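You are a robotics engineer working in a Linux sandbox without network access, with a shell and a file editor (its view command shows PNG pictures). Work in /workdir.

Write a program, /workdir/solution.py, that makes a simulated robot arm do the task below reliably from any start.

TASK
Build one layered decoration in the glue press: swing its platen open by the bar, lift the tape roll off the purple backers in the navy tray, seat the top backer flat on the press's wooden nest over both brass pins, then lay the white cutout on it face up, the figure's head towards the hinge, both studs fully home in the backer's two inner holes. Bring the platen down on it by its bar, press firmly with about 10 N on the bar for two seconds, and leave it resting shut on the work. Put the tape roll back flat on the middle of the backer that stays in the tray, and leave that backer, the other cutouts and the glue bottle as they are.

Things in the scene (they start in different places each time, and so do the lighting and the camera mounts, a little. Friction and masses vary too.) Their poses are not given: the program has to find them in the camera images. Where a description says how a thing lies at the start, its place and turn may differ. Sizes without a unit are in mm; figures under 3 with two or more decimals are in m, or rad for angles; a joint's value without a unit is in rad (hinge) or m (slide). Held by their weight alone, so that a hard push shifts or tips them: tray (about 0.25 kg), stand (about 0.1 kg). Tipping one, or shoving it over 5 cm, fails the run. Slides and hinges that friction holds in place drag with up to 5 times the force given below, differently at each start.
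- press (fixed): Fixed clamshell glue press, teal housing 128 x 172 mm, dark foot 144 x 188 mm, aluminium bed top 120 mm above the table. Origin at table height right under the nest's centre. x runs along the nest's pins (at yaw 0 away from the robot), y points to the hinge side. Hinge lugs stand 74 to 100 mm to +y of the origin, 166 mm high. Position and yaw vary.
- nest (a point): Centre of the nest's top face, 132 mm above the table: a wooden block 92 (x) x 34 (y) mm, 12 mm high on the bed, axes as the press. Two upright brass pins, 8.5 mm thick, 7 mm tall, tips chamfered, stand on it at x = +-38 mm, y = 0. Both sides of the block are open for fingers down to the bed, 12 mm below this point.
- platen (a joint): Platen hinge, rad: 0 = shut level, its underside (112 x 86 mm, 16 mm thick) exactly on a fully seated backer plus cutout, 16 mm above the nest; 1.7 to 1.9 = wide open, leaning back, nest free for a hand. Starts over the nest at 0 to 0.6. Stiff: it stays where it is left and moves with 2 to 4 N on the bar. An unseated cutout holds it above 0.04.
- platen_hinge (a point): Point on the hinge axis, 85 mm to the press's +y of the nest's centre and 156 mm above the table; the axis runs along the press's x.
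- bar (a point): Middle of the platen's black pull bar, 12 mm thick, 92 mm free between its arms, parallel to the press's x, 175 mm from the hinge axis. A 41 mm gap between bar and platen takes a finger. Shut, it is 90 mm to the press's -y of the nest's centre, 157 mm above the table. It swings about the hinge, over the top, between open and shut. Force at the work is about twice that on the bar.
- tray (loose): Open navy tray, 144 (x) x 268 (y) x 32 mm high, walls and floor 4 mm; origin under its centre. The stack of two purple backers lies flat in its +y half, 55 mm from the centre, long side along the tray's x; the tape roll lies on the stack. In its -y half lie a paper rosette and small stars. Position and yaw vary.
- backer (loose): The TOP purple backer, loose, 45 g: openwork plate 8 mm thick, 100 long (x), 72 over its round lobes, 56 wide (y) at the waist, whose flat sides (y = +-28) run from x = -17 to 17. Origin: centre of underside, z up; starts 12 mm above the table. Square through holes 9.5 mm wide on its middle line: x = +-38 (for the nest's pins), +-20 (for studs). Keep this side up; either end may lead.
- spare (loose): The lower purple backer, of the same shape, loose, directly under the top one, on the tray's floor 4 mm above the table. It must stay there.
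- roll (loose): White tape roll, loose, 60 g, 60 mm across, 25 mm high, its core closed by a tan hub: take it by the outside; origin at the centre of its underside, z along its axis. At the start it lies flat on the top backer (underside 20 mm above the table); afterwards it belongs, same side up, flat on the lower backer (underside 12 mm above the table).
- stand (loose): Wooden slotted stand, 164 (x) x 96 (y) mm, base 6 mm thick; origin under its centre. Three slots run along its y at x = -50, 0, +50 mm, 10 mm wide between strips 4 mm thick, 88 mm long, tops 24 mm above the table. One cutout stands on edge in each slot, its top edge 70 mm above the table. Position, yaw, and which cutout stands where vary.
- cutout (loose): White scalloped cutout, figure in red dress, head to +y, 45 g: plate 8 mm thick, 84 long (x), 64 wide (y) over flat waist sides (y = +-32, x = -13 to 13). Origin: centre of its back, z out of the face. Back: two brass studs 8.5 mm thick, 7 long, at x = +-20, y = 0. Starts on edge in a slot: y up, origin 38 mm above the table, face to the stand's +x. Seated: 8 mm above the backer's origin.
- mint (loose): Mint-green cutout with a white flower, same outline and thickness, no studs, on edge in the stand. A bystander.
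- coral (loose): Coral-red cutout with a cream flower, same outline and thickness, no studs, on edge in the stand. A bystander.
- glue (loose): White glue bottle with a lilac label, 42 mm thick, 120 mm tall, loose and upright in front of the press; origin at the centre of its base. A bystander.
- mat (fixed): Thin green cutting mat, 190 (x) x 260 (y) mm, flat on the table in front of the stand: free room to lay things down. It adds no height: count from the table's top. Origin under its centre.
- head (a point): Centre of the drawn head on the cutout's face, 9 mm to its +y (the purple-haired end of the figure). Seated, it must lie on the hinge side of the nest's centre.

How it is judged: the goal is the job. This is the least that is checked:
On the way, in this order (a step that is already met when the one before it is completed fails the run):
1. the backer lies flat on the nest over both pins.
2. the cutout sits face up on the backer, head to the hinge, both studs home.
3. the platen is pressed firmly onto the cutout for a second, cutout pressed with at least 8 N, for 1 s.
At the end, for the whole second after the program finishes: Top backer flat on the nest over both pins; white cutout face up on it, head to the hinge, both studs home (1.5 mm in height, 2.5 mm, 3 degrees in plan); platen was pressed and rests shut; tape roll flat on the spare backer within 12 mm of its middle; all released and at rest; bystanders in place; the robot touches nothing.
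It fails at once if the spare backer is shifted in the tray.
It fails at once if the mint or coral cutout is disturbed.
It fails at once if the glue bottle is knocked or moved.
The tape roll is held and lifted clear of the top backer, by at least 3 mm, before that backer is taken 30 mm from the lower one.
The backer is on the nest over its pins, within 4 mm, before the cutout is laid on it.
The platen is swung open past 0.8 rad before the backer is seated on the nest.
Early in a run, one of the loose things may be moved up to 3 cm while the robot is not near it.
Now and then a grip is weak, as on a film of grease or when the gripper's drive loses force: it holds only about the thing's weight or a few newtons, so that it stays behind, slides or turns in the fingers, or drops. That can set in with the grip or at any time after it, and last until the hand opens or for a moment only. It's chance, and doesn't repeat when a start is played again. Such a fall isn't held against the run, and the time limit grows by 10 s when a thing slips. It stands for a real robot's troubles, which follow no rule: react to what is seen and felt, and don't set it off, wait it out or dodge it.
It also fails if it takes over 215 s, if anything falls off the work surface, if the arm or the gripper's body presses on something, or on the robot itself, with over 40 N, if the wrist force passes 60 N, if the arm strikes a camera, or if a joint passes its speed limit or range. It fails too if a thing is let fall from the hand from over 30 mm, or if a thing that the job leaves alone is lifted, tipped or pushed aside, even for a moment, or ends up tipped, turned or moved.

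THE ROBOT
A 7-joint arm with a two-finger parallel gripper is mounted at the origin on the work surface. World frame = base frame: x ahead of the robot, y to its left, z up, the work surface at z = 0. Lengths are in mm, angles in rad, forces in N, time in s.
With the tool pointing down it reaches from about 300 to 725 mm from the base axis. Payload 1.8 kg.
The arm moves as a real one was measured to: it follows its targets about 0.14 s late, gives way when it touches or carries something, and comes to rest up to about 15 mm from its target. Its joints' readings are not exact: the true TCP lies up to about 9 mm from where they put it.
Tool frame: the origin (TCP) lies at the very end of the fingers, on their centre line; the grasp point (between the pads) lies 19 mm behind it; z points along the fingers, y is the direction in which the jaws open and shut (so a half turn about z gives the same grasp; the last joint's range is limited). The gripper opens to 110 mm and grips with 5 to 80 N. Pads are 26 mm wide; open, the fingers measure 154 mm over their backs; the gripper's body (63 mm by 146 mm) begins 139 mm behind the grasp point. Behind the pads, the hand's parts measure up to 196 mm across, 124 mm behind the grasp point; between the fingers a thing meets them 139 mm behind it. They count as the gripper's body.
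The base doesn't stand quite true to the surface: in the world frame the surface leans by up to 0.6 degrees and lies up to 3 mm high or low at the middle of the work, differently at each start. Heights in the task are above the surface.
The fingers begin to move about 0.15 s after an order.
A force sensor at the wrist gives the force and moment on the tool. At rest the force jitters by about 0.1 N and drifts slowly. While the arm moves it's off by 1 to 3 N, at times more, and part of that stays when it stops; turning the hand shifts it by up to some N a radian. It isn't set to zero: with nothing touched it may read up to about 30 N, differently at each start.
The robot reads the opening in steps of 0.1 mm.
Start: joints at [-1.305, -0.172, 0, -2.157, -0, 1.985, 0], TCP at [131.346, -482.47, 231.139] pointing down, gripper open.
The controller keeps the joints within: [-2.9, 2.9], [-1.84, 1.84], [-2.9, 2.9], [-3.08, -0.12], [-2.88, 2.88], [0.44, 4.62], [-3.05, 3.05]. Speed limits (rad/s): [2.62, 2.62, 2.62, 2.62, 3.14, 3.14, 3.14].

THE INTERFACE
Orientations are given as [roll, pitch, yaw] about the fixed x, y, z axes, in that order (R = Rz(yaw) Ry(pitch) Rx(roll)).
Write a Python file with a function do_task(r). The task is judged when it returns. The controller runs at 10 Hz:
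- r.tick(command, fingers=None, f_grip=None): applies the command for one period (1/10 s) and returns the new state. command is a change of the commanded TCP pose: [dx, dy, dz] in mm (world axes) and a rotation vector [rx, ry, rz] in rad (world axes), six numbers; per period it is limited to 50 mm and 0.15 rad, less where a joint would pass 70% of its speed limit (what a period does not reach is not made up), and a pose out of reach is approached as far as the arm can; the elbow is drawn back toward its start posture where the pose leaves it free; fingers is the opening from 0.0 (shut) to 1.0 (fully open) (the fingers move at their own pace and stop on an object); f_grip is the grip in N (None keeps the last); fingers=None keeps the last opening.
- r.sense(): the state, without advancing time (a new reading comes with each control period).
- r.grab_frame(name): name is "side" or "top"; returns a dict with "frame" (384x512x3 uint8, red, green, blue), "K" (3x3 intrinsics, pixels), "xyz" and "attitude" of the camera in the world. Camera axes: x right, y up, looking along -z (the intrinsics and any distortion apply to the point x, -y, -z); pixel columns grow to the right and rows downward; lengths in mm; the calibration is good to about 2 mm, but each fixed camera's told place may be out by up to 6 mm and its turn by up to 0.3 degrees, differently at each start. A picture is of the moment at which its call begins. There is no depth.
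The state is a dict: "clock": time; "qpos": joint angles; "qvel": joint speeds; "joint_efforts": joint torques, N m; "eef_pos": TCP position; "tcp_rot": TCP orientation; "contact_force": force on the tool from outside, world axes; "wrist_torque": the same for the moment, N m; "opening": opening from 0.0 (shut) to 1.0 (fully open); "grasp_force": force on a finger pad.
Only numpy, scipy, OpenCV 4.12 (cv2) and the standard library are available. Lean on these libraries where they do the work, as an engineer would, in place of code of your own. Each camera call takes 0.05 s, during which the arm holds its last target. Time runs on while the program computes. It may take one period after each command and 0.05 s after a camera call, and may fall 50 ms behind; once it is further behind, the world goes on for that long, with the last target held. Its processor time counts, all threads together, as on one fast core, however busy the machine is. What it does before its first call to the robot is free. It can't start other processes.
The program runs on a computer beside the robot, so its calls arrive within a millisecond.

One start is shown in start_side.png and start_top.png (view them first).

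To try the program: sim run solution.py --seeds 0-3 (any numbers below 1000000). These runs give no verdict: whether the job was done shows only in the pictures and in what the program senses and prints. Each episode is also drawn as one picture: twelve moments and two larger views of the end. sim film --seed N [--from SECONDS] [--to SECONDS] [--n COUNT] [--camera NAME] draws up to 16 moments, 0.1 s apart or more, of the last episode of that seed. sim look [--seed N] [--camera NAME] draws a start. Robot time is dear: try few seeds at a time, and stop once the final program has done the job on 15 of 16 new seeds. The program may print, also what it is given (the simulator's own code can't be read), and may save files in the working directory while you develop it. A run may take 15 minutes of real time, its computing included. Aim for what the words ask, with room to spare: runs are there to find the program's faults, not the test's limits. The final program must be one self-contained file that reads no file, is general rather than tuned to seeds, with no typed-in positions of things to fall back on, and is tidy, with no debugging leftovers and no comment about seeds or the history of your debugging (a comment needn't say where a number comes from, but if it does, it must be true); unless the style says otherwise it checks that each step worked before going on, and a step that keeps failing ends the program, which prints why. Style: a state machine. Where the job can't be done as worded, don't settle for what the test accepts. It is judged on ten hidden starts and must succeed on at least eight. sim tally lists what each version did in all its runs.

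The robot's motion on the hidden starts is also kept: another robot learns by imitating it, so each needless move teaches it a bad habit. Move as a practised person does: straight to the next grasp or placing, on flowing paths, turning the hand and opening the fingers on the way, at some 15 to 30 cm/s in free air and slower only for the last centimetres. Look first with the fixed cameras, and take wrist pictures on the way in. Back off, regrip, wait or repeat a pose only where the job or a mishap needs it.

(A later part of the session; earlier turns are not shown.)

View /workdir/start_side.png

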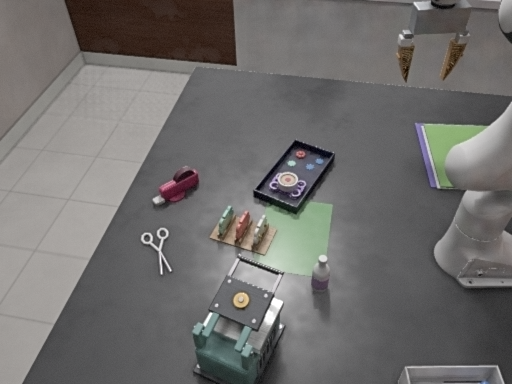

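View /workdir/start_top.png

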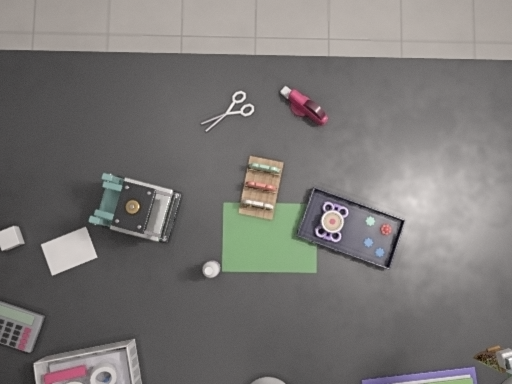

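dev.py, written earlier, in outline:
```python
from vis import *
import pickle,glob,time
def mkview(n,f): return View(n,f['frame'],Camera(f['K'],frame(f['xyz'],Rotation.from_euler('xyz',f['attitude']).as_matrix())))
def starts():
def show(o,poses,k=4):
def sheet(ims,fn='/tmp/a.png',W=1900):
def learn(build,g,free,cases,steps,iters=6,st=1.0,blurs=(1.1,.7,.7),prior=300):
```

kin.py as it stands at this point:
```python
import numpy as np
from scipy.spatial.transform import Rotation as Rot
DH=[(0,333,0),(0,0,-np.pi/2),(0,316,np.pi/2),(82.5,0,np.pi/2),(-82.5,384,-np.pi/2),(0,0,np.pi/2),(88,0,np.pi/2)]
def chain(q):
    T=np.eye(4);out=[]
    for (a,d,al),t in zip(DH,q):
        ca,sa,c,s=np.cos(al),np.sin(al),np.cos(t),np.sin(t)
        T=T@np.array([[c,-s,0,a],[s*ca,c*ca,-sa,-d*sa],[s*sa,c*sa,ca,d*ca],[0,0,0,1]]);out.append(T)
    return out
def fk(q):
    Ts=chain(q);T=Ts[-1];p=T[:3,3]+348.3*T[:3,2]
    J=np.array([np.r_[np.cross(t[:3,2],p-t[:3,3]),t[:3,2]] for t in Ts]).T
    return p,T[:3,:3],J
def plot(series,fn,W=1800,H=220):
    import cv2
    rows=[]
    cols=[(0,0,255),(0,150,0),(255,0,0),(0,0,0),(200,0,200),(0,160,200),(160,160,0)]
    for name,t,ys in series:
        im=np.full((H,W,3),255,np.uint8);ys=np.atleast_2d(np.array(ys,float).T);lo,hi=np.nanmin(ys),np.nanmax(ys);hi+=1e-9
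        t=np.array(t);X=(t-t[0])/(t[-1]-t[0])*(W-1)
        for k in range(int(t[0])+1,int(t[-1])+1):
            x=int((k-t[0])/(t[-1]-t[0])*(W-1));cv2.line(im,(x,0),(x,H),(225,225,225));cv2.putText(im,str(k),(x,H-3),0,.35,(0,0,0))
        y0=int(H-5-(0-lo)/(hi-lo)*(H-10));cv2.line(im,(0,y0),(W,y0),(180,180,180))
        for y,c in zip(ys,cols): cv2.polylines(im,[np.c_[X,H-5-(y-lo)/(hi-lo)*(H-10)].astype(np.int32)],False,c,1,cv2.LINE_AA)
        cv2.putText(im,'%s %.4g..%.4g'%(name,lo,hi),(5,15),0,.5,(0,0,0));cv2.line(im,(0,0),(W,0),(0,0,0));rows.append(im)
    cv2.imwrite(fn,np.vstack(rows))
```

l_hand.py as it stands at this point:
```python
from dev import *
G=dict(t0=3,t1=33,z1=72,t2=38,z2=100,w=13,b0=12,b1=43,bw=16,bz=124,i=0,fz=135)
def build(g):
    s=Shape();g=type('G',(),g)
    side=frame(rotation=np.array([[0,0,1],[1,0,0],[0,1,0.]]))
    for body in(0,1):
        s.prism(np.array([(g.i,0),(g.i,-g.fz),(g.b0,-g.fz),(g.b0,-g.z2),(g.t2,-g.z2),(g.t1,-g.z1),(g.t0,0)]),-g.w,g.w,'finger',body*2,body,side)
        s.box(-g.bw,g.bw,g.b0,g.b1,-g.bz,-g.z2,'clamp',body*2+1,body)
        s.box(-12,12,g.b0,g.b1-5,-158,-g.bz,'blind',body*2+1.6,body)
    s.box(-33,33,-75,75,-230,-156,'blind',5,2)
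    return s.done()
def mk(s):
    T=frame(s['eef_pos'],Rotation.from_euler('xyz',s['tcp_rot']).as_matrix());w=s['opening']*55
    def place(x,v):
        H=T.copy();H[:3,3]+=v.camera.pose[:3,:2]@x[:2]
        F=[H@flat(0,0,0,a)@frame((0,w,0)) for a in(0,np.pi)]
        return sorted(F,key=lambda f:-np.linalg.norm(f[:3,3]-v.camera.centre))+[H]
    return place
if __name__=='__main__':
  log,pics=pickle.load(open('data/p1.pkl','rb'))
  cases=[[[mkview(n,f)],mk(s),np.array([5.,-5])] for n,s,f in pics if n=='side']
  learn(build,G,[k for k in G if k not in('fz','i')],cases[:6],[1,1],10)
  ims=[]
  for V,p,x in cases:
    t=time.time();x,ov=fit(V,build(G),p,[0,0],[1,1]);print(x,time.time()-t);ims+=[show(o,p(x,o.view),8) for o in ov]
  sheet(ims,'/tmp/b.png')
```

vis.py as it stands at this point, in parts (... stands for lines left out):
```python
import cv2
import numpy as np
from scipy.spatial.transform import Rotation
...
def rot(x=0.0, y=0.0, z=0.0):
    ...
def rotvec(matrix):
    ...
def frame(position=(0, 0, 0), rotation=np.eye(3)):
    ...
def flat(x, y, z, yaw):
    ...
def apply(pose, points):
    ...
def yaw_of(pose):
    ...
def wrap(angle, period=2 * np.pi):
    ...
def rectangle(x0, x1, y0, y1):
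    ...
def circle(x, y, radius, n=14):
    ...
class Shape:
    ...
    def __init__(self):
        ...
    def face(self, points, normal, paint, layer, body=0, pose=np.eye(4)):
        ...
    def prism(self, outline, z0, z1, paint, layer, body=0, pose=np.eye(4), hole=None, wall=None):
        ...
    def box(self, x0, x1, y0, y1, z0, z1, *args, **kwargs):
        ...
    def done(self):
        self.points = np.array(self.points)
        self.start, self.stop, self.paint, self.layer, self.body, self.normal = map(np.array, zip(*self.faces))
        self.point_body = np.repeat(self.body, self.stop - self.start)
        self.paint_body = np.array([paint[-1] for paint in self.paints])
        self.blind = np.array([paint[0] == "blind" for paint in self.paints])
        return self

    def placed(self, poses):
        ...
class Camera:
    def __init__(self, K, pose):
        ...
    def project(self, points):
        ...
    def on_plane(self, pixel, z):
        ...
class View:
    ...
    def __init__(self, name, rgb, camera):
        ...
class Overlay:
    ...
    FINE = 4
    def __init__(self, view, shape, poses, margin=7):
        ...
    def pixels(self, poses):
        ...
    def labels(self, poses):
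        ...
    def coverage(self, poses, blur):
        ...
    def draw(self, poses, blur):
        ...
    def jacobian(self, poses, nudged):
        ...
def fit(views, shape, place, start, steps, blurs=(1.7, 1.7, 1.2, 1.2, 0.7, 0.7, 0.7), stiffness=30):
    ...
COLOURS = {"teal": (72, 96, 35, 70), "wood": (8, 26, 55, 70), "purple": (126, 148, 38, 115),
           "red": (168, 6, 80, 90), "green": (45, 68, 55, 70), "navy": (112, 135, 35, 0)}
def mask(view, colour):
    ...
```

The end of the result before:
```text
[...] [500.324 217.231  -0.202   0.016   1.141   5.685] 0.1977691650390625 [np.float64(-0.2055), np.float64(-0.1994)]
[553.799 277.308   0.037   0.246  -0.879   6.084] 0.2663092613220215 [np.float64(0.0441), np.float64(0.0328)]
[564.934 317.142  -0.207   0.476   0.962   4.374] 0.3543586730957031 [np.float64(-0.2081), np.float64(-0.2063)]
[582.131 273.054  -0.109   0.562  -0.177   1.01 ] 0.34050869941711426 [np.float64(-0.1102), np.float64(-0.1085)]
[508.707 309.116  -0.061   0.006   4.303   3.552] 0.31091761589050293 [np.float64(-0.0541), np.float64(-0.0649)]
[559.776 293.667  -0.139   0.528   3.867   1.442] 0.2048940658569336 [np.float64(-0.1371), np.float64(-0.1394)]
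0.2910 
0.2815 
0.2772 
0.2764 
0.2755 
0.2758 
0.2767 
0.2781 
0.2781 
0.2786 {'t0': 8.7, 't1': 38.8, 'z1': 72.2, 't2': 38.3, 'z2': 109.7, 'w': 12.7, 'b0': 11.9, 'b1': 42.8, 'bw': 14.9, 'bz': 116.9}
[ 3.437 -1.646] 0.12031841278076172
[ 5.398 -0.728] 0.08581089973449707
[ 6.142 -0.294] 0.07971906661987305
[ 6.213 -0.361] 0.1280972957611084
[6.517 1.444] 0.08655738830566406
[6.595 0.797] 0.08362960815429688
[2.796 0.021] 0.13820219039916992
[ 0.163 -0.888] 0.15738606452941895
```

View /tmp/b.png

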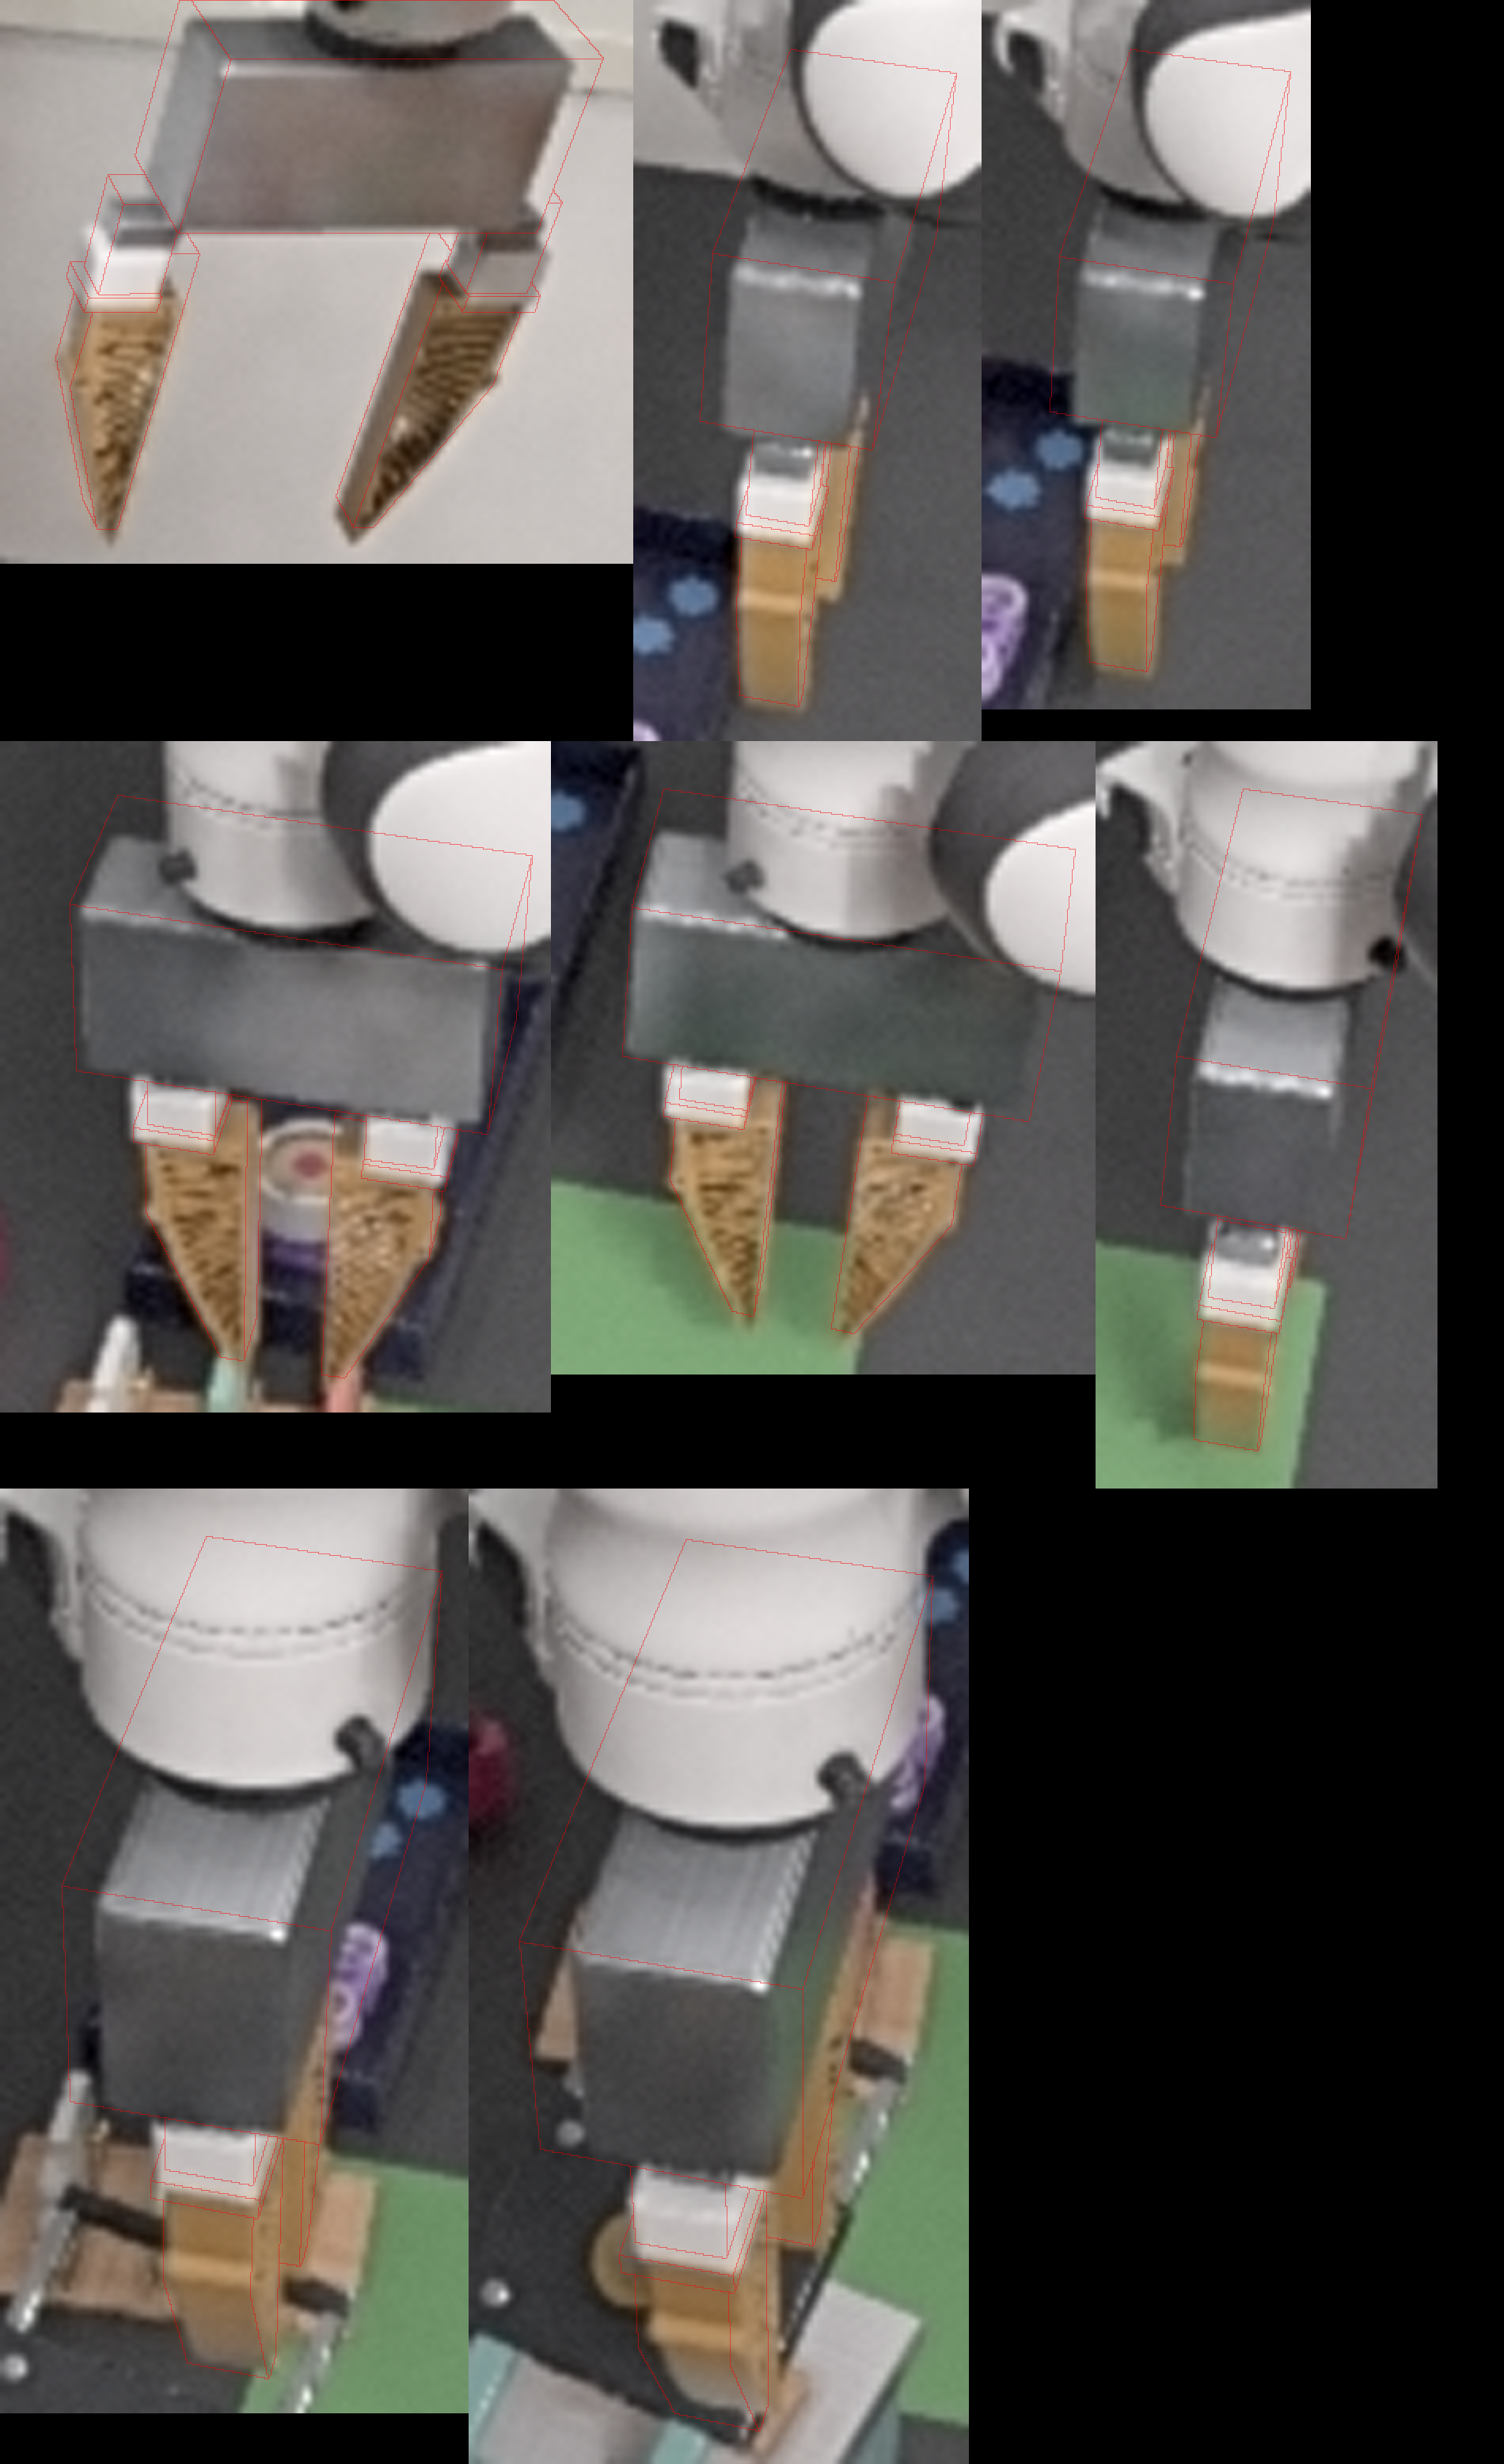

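```bash
cd /workdir; sed -i 's/paint\[0\] == "blind"/paint[0].startswith("blind")/' vis.py; python3 - <<'E'
s=open('l_hand.py').read()
s=s.replace("t0=3,t1=33,z1=72,t2=38,z2=100,w=13,b0=12,b1=43,bw=16,bz=124,i=0,fz=135","t0=2,t1=38,z1=80,t2=39,z2=118,w=13,b0=12,b1=43,bw=15,bz=143,i=0,fz=135,r0=42,rz=78")
s=s.replace("""        s.box(-g.bw,""","""        s.box(-g.w,g.w,g.r0-4,g.r0,-g.rz-2,-g.rz+2,'rib',body*2+.2,body,wall='rib')
        s.box(-g.bw,""").replace("s.box(-33,33,-75,75,-230,-156","s.box(-27,27,-74,74,-230,-157")
s=s.replace("s.box(-12,12,g.b0,g.b1-5","s.box(-13,13,g.b0,g.b1-2").replace("[5.,-5]","[6.,-6]").replace("'fz','i'","'fz','i','t0','w'").replace("[0,0],[1,1]","[2,-2],[1,1]").replace("o.view),8)","o.view),6)")
open('l_hand.py','w').write(s)
E
OMP_NUM_THREADS=1 python3 l_hand.py | tail -9
cat > rect.py <<'E'
from dev import *
def rectify(v,P,hw,hh,k):
    u=v.camera.project(apply(P,[(-hw,hh,0),(hw,hh,0),(hw,-hh,0),(-hw,-hh,0)])).astype(np.float32)
    H=cv2.getPerspectiveTransform(np.float32([(0,0),(2*hw*k,0),(2*hw*k,2*hh*k),(0,2*hh*k)]),u)
    return cv2.warpPerspective(v.rgb[...,::-1],H,(2*hw*k,2*hh*k),flags=cv2.INTER_CUBIC|cv2.WARP_INVERSE_MAP)
E
cat > l_st.py <<'E'
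from rect import *
G=dict(lx=33,ly=19,ro=17,ri=11,r1=24,r2=7,hw=5,ex=50)
def build(g):
    s=Shape();g=type('G',(),g)
    for body,z in((0,4),(0,12)):
      s.box(-17,17,-28,28,z,z+8,'plate',z,body,wall='plate')
      for k in(-1,1):
        s.prism(rectangle(k*17,k*g.ex,-9,9),z,z+8,'plate',z,body,hole=rectangle(k*38-g.hw,k*38+g.hw,-g.hw,g.hw),wall='plate')
        for j in(-1,1):s.prism(circle(k*g.lx,j*g.ly,g.ro),z,z+8,'ring',z+.1,body,hole=circle(k*g.lx,j*g.ly,g.ri),wall='ring')
    s.prism(circle(0,0,30,20),20,45,'roll',30,1,wall='roll');s.prism(circle(0,0,g.r1,20),45,45,'hub',31,1);s.prism(circle(0,0,g.r2),45,45,'dot',32,1)
    return s.done()
def place(x,v):return [flat(x[0],x[1],0,x[2]),flat(x[3],x[4],0,0)]
cases=[]
for V in starts():
    m=mask(V[0],'purple');m[320:]=0;pts=np.array([V[0].camera.on_plane(p,20)[:2] for p in np.argwhere(m)[:,::-1]]);pts=pts[np.linalg.norm(pts-np.median(pts,0),axis=1)<100]
    c=pts.mean(0);e=np.linalg.eigh(np.cov(pts.T))[1][:,1];yaw=wrap(np.arctan2(e[1],e[0]),np.pi)
    for v in V:
        r=np.argwhere(mask(v,'red'))[:,::-1];r=r[np.linalg.norm(r-v.camera.project([*c,45]),axis=1)<10];d=v.camera.on_plane(r.mean(0),45)[:2] if len(r) else c
        if v.name=='top':d0=d
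        cases.append([[v],place,np.r_[c+d-d0,yaw,d]])
steps=[1,1,.02,1,1]
learn(build,G,list(G),cases,steps,6);ims=[]
for V,p,x in cases:
    t=time.time();x,ov=fit(V,build(G),p,x,steps);print(x,x[3:]-x[:2],time.time()-t);ims+=[show(o,p(x,o.view),8) for o in ov]
sheet(ims)
E
OMP_NUM_THREADS=1 python3 l_st.py
```

View /tmp/b.png

View /tmp/a.png

```text
0.1989 {'t1': 34.0, 'z1': 70.0, 't2': 39.2, 'z2': 119.9, 'b0': 12.5, 'b1': 42.8, 'bw': 14.5, 'bz': 144.0, 'r0': 38.8, 'rz': 81.6}
[ 1.321 -9.657] 0.04993939399719238
[ 5.123 -6.811] 0.03912019729614258
[ 5.847 -6.759] 0.030737876892089844
[ 6.182 -6.972] 0.04628109931945801
[ 5.66  -5.345] 0.03945517539978027
[ 6.272 -4.393] 0.03219413757324219
[ 3.897 -3.226] 0.040145158767700195
[ 3.678 -2.455] 0.0473179817199707
0.3167 
0.2764 
0.2667 
0.2629 
0.2557 
0.2548 {'lx': 34.3, 'ly': 20.2, 'ro': 16.3, 'ri': 9.4, 'r1': 24.8, 'r2': 7.7, 'hw': 5.2, 'ex': 50.6}
[ 556.341 -165.624    0.003  553.739 -167.228] [-2.602 -1.605] 0.09165215492248535
[ 558.563 -174.622    0.003  555.663 -175.835] [-2.901 -1.213] 0.06769704818725586
[ 592.076 -232.04    -0.112  595.87  -233.746] [ 3.795 -1.706] 0.06384730339050293
[ 584.097 -227.879   -0.085  587.694 -228.91 ] [ 3.597 -1.031] 0.05941963195800781
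[ 592.324 -219.584   -0.349  596.508 -220.231] [ 4.184 -0.647] 0.0633540153503418
[ 595.786 -212.998   -0.374  598.429 -210.27 ] [2.643 2.728] 0.06167793273925781
[ 537.37  -264.88    -0.296  535.995 -264.052] [-1.375  0.828] 0.061141014099121094
[ 537.918 -263.303   -0.32   535.651 -262.241] [-2.267  1.062] 0.05983901023864746
[ 495.242 -167.745   -0.015  525.739 -165.27 ] [30.497  2.475] 0.05365753173828125
[ 525.499 -164.078   -0.148  530.896 -163.409] [5.397 0.668] 0.05193829536437988
[ 482.473 -192.723   -0.226  481.98  -193.612] [-0.494 -0.889] 0.05588817596435547
[ 485.226 -188.887   -0.225  484.083 -190.186] [-1.143 -1.299] 0.047453880310058594
[ 509.674 -185.517   -0.003  505.372 -188.167] [-4.302 -2.651] 0.08826851844787598
[ 511.635 -181.75    -0.014  507.511 -186.158] [-4.123 -4.409] 0.04580950736999512
[ 543.256 -218.249    0.19   546.617 -215.967] [3.361 2.282] 0.05341815948486328
[ 546.753 -213.42     0.179  550.049 -212.37 ] [3.296 1.05 ] 0.05770993232727051
```

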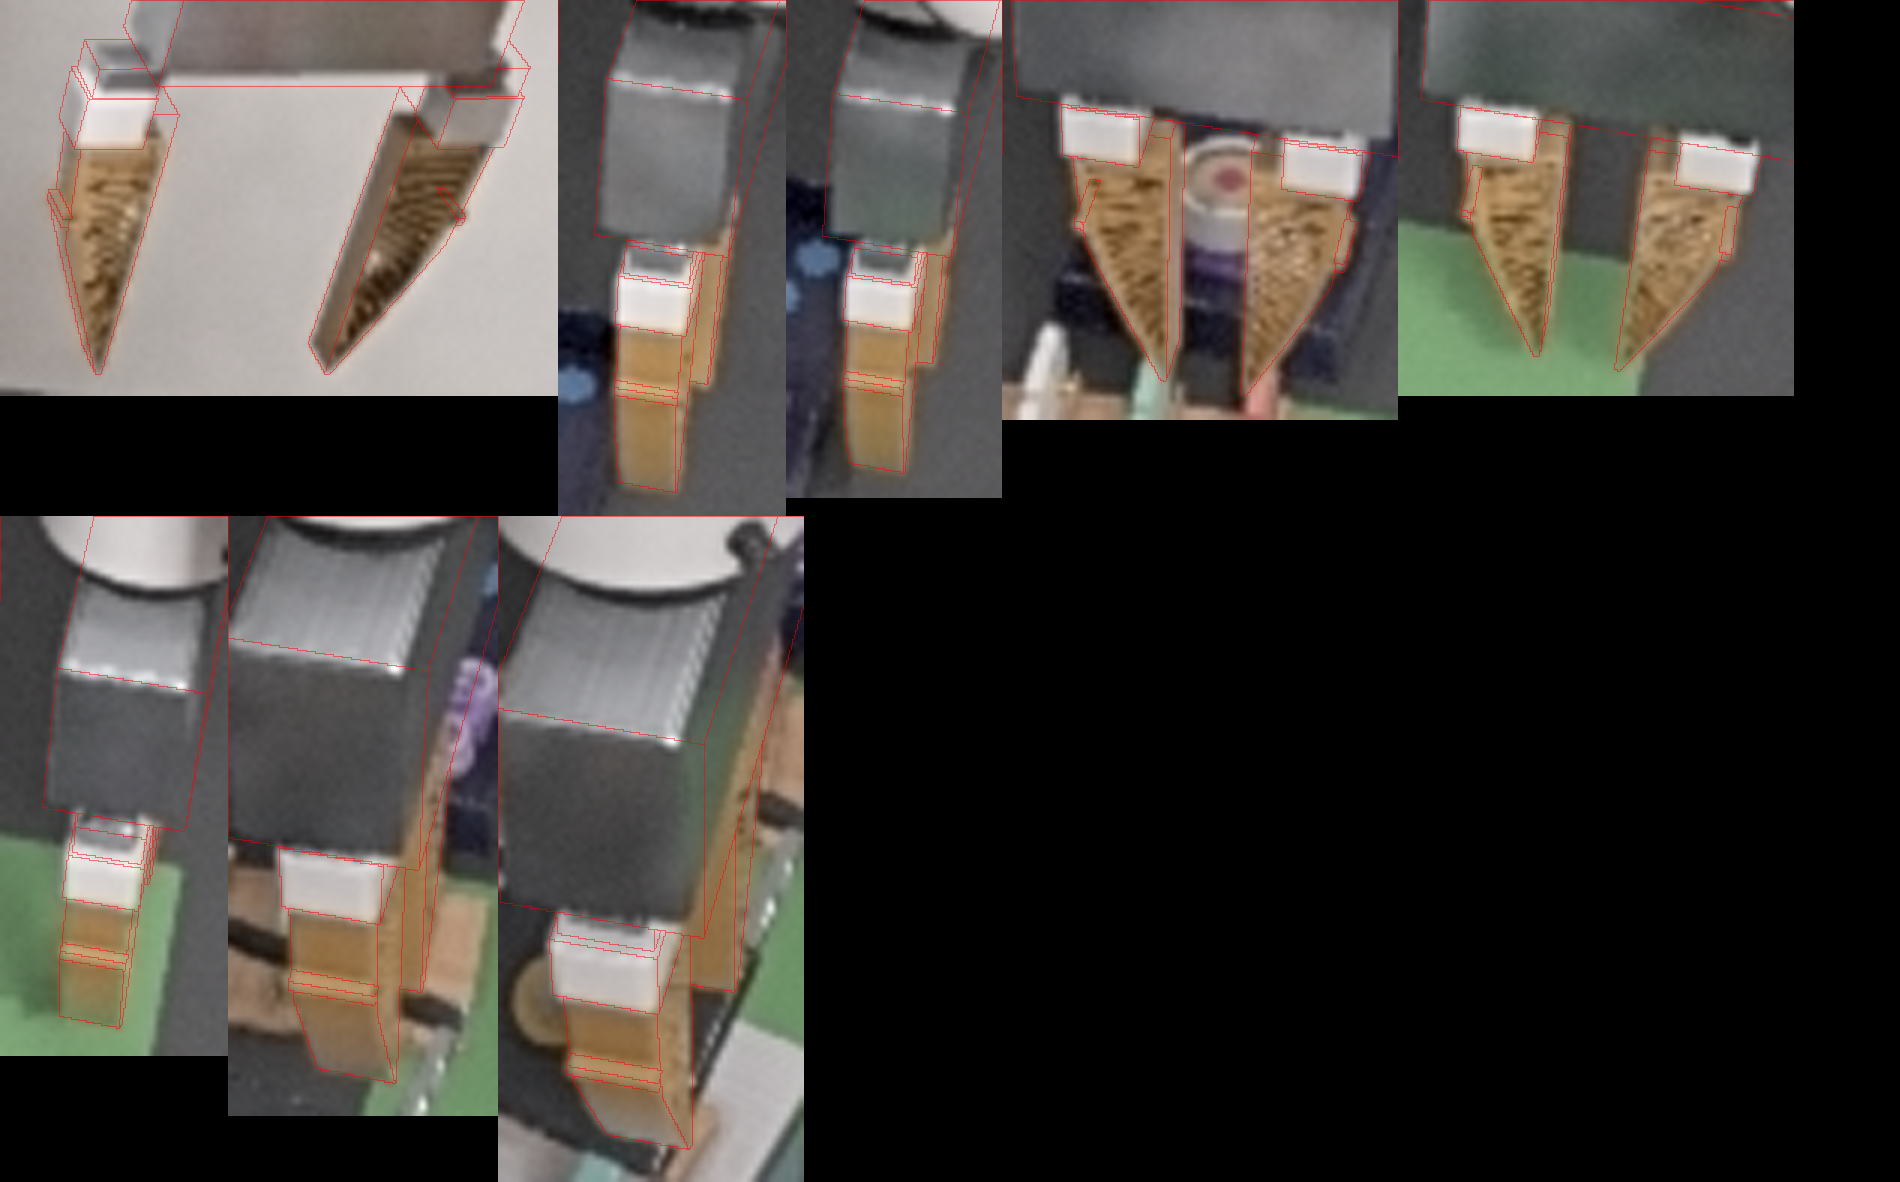

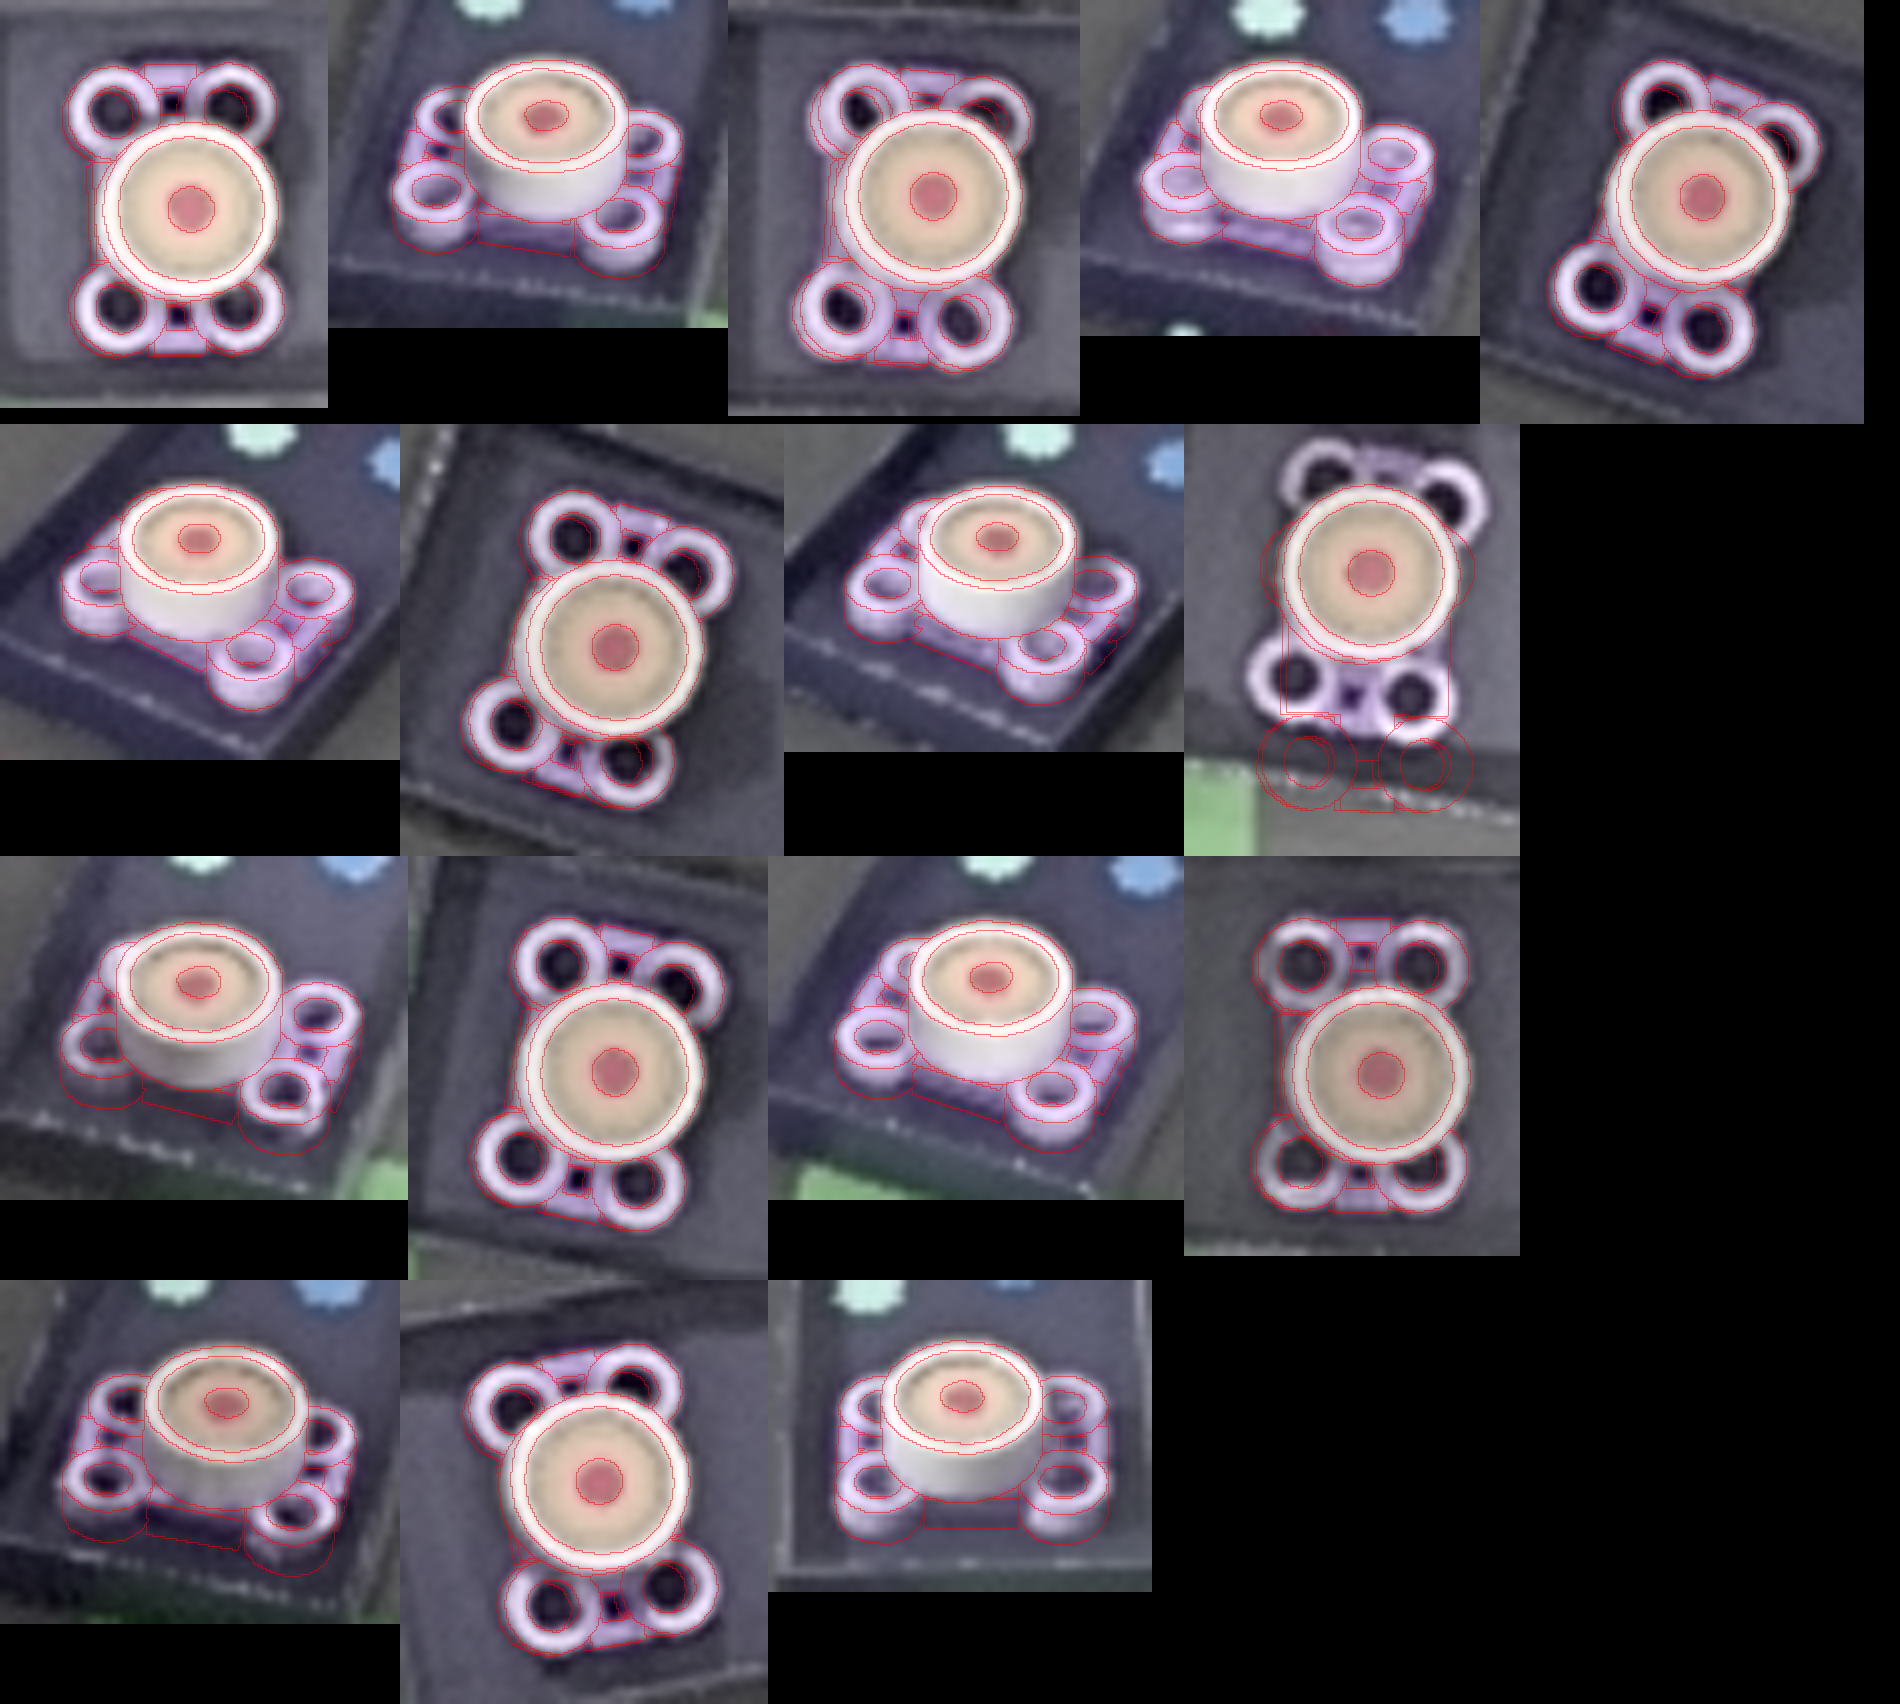

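```bash
cd /workdir; cat > ik.py <<'E'
from kin import *
from vis import rot
np.set_printoptions(precision=2,suppress=True,linewidth=200)
def ik(p,R):
    q=np.array([np.arctan2(p[1],p[0]),0,0,-2.2,0,2.2,0.])
    for i in range(300):
        pp,RR,J=fk(q);J[:3]/=1000;e=np.r_[(p-pp)/1000,Rot.from_matrix(R@RR.T).as_rotvec()]
        J[:,2]=0;d=J.T@np.linalg.solve(J@J.T+1e-4*np.eye(6),e);q+=d*min(1,.1/abs(d).max())
    return q,np.linalg.norm(e[:3])*1000
D=rot(x=np.pi)
for P,yaw in (((585,335),-.3),((585,335),.3),((500,215),.3),((500,215),-.3)):
  for tilt in(0,.25,.45):
    R=rot(z=yaw)@rot(x=tilt)@D;b=np.r_[P,0]+rot(z=yaw)@[0,85-175*np.cos(1.88),156+175*np.sin(1.88)]
    print(P,yaw,tilt,*ik(b+24*R[:,2],R))
for P in((380,-60),(430,-60),(380,30),(440,30)):
  for ph in(60,90,120,140,220,250):
    R=rot(z=np.radians(ph-90))@rot(x=-.63)@D;print(P,ph,*ik(np.r_[P,36],R))
print(ik(np.array([330,-90,5.]),D))
E
python3 ik.py
cat > l_stand.py <<'E'
from rect import *
ims=[]
for V in starts():
    v=V[0];m=cv2.morphologyEx(mask(v,'wood'),cv2.MORPH_CLOSE,np.ones((7,7)));n,l,st,c=cv2.connectedComponentsWithStats(m);i=1+st[1:,4].argmax()
    pts=np.array([v.camera.on_plane(p,6)[:2] for p in np.argwhere(l==i)[:,::-1]],np.float32);(x,y),(w,h),a=cv2.minAreaRect(pts);yaw=wrap(np.radians(a)+(np.pi/2 if w<h else 0),np.pi);print(x,y,w,h,yaw)
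    ims.append(rectify(v,flat(x,y,60,yaw),100,60,3))
    m=cv2.morphologyEx(mask(v,'green'),cv2.MORPH_OPEN,np.ones((3,3)));m[320:]=0;pts=np.array([v.camera.on_plane(p,0)[:2] for p in np.argwhere(m)[:,::-1]],np.float32);print('   mat',cv2.minAreaRect(pts))
sheet(ims)
E
python3 l_stand.py
```

View /tmp/a.png

```text
(585, 335) -0.3 0 [ 0.64  0.93  0.   -0.4  -0.    1.34  0.94] 38.248241381964036
(585, 335) -0.3 0.25 [ 0.58  0.59  0.   -1.01  0.16  1.79  0.86] 8.038873388460928e-14
(585, 335) -0.3 0.45 [ 0.54  0.39  0.   -1.4   0.35  2.11  0.71] 1.1368683772161603e-13
(585, 335) 0.3 0 [ 0.71  0.62  0.   -0.89  0.    1.51  0.41] 5.684341886080802e-14
(585, 335) 0.3 0.25 [ 0.61  0.45  0.   -1.21  0.24  1.73  0.28] 5.684341886080802e-14
(585, 335) 0.3 0.45 [ 0.53  0.38  0.   -1.37  0.45  1.83  0.13] 1.1368683772161603e-13
(500, 215) 0.3 0 [ 0.65  0.04  0.   -1.74 -0.    1.78  0.35] 1.7053025658242404e-13
(500, 215) 0.3 0.25 [ 0.52 -0.03  0.   -1.86  0.26  1.87  0.15] 1.2710574864626038e-13
(500, 215) 0.3 0.45 [ 0.42 -0.05  0.   -1.93  0.47  1.9  -0.03] 1.2710574864626038e-13
(500, 215) -0.3 0 [ 0.57  0.27  0.   -1.44  0.    1.7   0.87] 1.6077746776921855e-13
(500, 215) -0.3 0.25 [ 0.49  0.07  0.   -1.76  0.19  2.01  0.73] 1.2710574864626036e-13
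(500, 215) -0.3 0.45 [ 0.44 -0.04  0.   -1.97  0.41  2.2   0.54] 5.684341886080802e-14
(380, -60) 60 [ 0.2   0.17  0.   -2.36 -0.51  2.02  1.07] 1.797546735911271e-13
(380, -60) 90 [ 0.27 -0.02  0.   -2.64 -0.81  2.24  0.91] 0.0
(380, -60) 120 [ 0.17 -0.24  0.   -2.92 -1.25  2.52  0.76] 1.1368683772161603e-13
(380, -60) 140 [-0.04 -0.34  0.   -3.02 -1.72  2.77  0.72] 8.163514517232825e-14
(380, -60) 220 [-0.47 -0.25  0.   -2.93  1.29  2.54 -3.9 ] 1.4210854715202004e-13
(380, -60) 250 [-0.58 -0.04  0.   -2.66  0.84  2.26 -4.04] 8.038873388460928e-14
(430, -60) 60 [ 0.19  0.29  0.   -2.19 -0.51  1.98  1.03] 1.2710574864626036e-13
(430, -60) 90 [ 0.24  0.09  0.   -2.49 -0.81  2.23  0.87] 1.8852829216231159e-13
(430, -60) 120 [ 0.15 -0.1   0.   -2.77 -1.26  2.53  0.74] 6.355287432313019e-14
(430, -60) 140 [-0.03 -0.19  0.   -2.87 -1.72  2.77  0.73] 1.8031553196990333e-13
(430, -60) 220 [-0.39 -0.13  0.   -2.8   1.34  2.57 -3.87] 2.842170943040401e-14
(430, -60) 250 [-0.51  0.07  0.   -2.54  0.86  2.27 -3.99] 1.2710574864626036e-13
(380, 30) 60 [ 0.38  0.24  0.   -2.26 -0.4   1.94  1.16] 6.355287432313019e-14
(380, 30) 90 [ 0.49  0.06  0.   -2.52 -0.67  2.14  0.98] 8.038873388460928e-14
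(380, 30) 120 [ 0.48 -0.15  0.   -2.81 -1.03  2.38  0.83] 1.530555893832145e-13
(380, 30) 140 [ 0.36 -0.29  0.   -2.97 -1.38  2.59  0.74] 1.632702903446565e-13
(380, 30) 220 [-0.1  -0.34  0.   -3.02  1.59  2.71 -3.85] 1.4210854715202004e-14
(380, 30) 250 [-0.33 -0.14  0.   -2.8   1.02  2.38 -3.98] 1.4210854715202004e-13
(440, 30) 60 [ 0.35  0.37  0.   -2.05 -0.41  1.89  1.11] 0.0
(440, 30) 90 [ 0.43  0.19  0.   -2.35 -0.68  2.12  0.92] 5.684341886080802e-14
(440, 30) 120 [ 0.41 -0.01  0.   -2.65 -1.06  2.4   0.78] 1.392373714442771e-13
(440, 30) 140 [ 0.29 -0.13  0.   -2.8  -1.42  2.62  0.71] 5.684341886080802e-14
(440, 30) 220 [-0.08 -0.16  0.   -2.84  1.61  2.72 -3.85] 6.355287432313019e-14
(440, 30) 250 [-0.28 -0.    0.   -2.63  1.02  2.38 -3.93] 1.7053025658242404e-13
(array([-0.27, -0.23,  0.  , -2.91,  0.  ,  2.68, -0.27]), np.float64(2.8984570199058825e-13))
647.688232421875 33.17033767700195 170.93885803222656 103.63839721679688 0.23757482511535466
   mat ((441.2010803222656, 10.629920959472656), (178.7218475341797, 247.75253295898438), 0.3086429536342621)
595.64404296875 -62.189857482910156 166.93751525878906 104.4731216430664 0.06752617633247837
   mat ((449.48101806640625, 3.6774063110351562), (251.71339416503906, 177.74600219726562), 89.5643081665039)
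581.835693359375 -38.08269500732422 167.5680389404297 103.86135864257812 0.12964373048473643
   mat ((451.8110656738281, 2.200469970703125), (178.56112670898438, 249.621826171875), 0.3176986277103424)
629.9798583984375 54.06550979614258 102.50372314453125 171.52687072753906 -0.09191381185995873
   mat ((446.58966064453125, -4.030372619628906), (249.59817504882812, 180.07537841796875), 89.71171569824219)
620.9459228515625 80.35417938232422 103.13890075683594 171.2333984375 -0.18436438383762344
   mat ((441.6234130859375, 0.4129486083984375), (248.71351623535156, 180.61605834960938), 89.8433609008789)
639.95556640625 -20.780288696289062 101.5364761352539 169.96141052246094 -0.21674802321882414
   mat ((444.1622314453125, 0.2395782470703125), (246.49526977539062, 178.870361328125), 89.44290161132812)
586.8792114257812 24.989778518676758 161.4210662841797 98.99251556396484 0.012851004777582498
   mat ((443.6602478027344, -2.107147216796875), (176.90333557128906, 245.26060485839844), 0.7317668795585632)
617.8997802734375 -14.173614501953125 101.76631927490234 169.21653747558594 -0.22414388788208317
   mat ((445.0789489746094, -1.5880661010742188), (250.0296173095703, 179.98330688476562), 89.94175720214844)
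```

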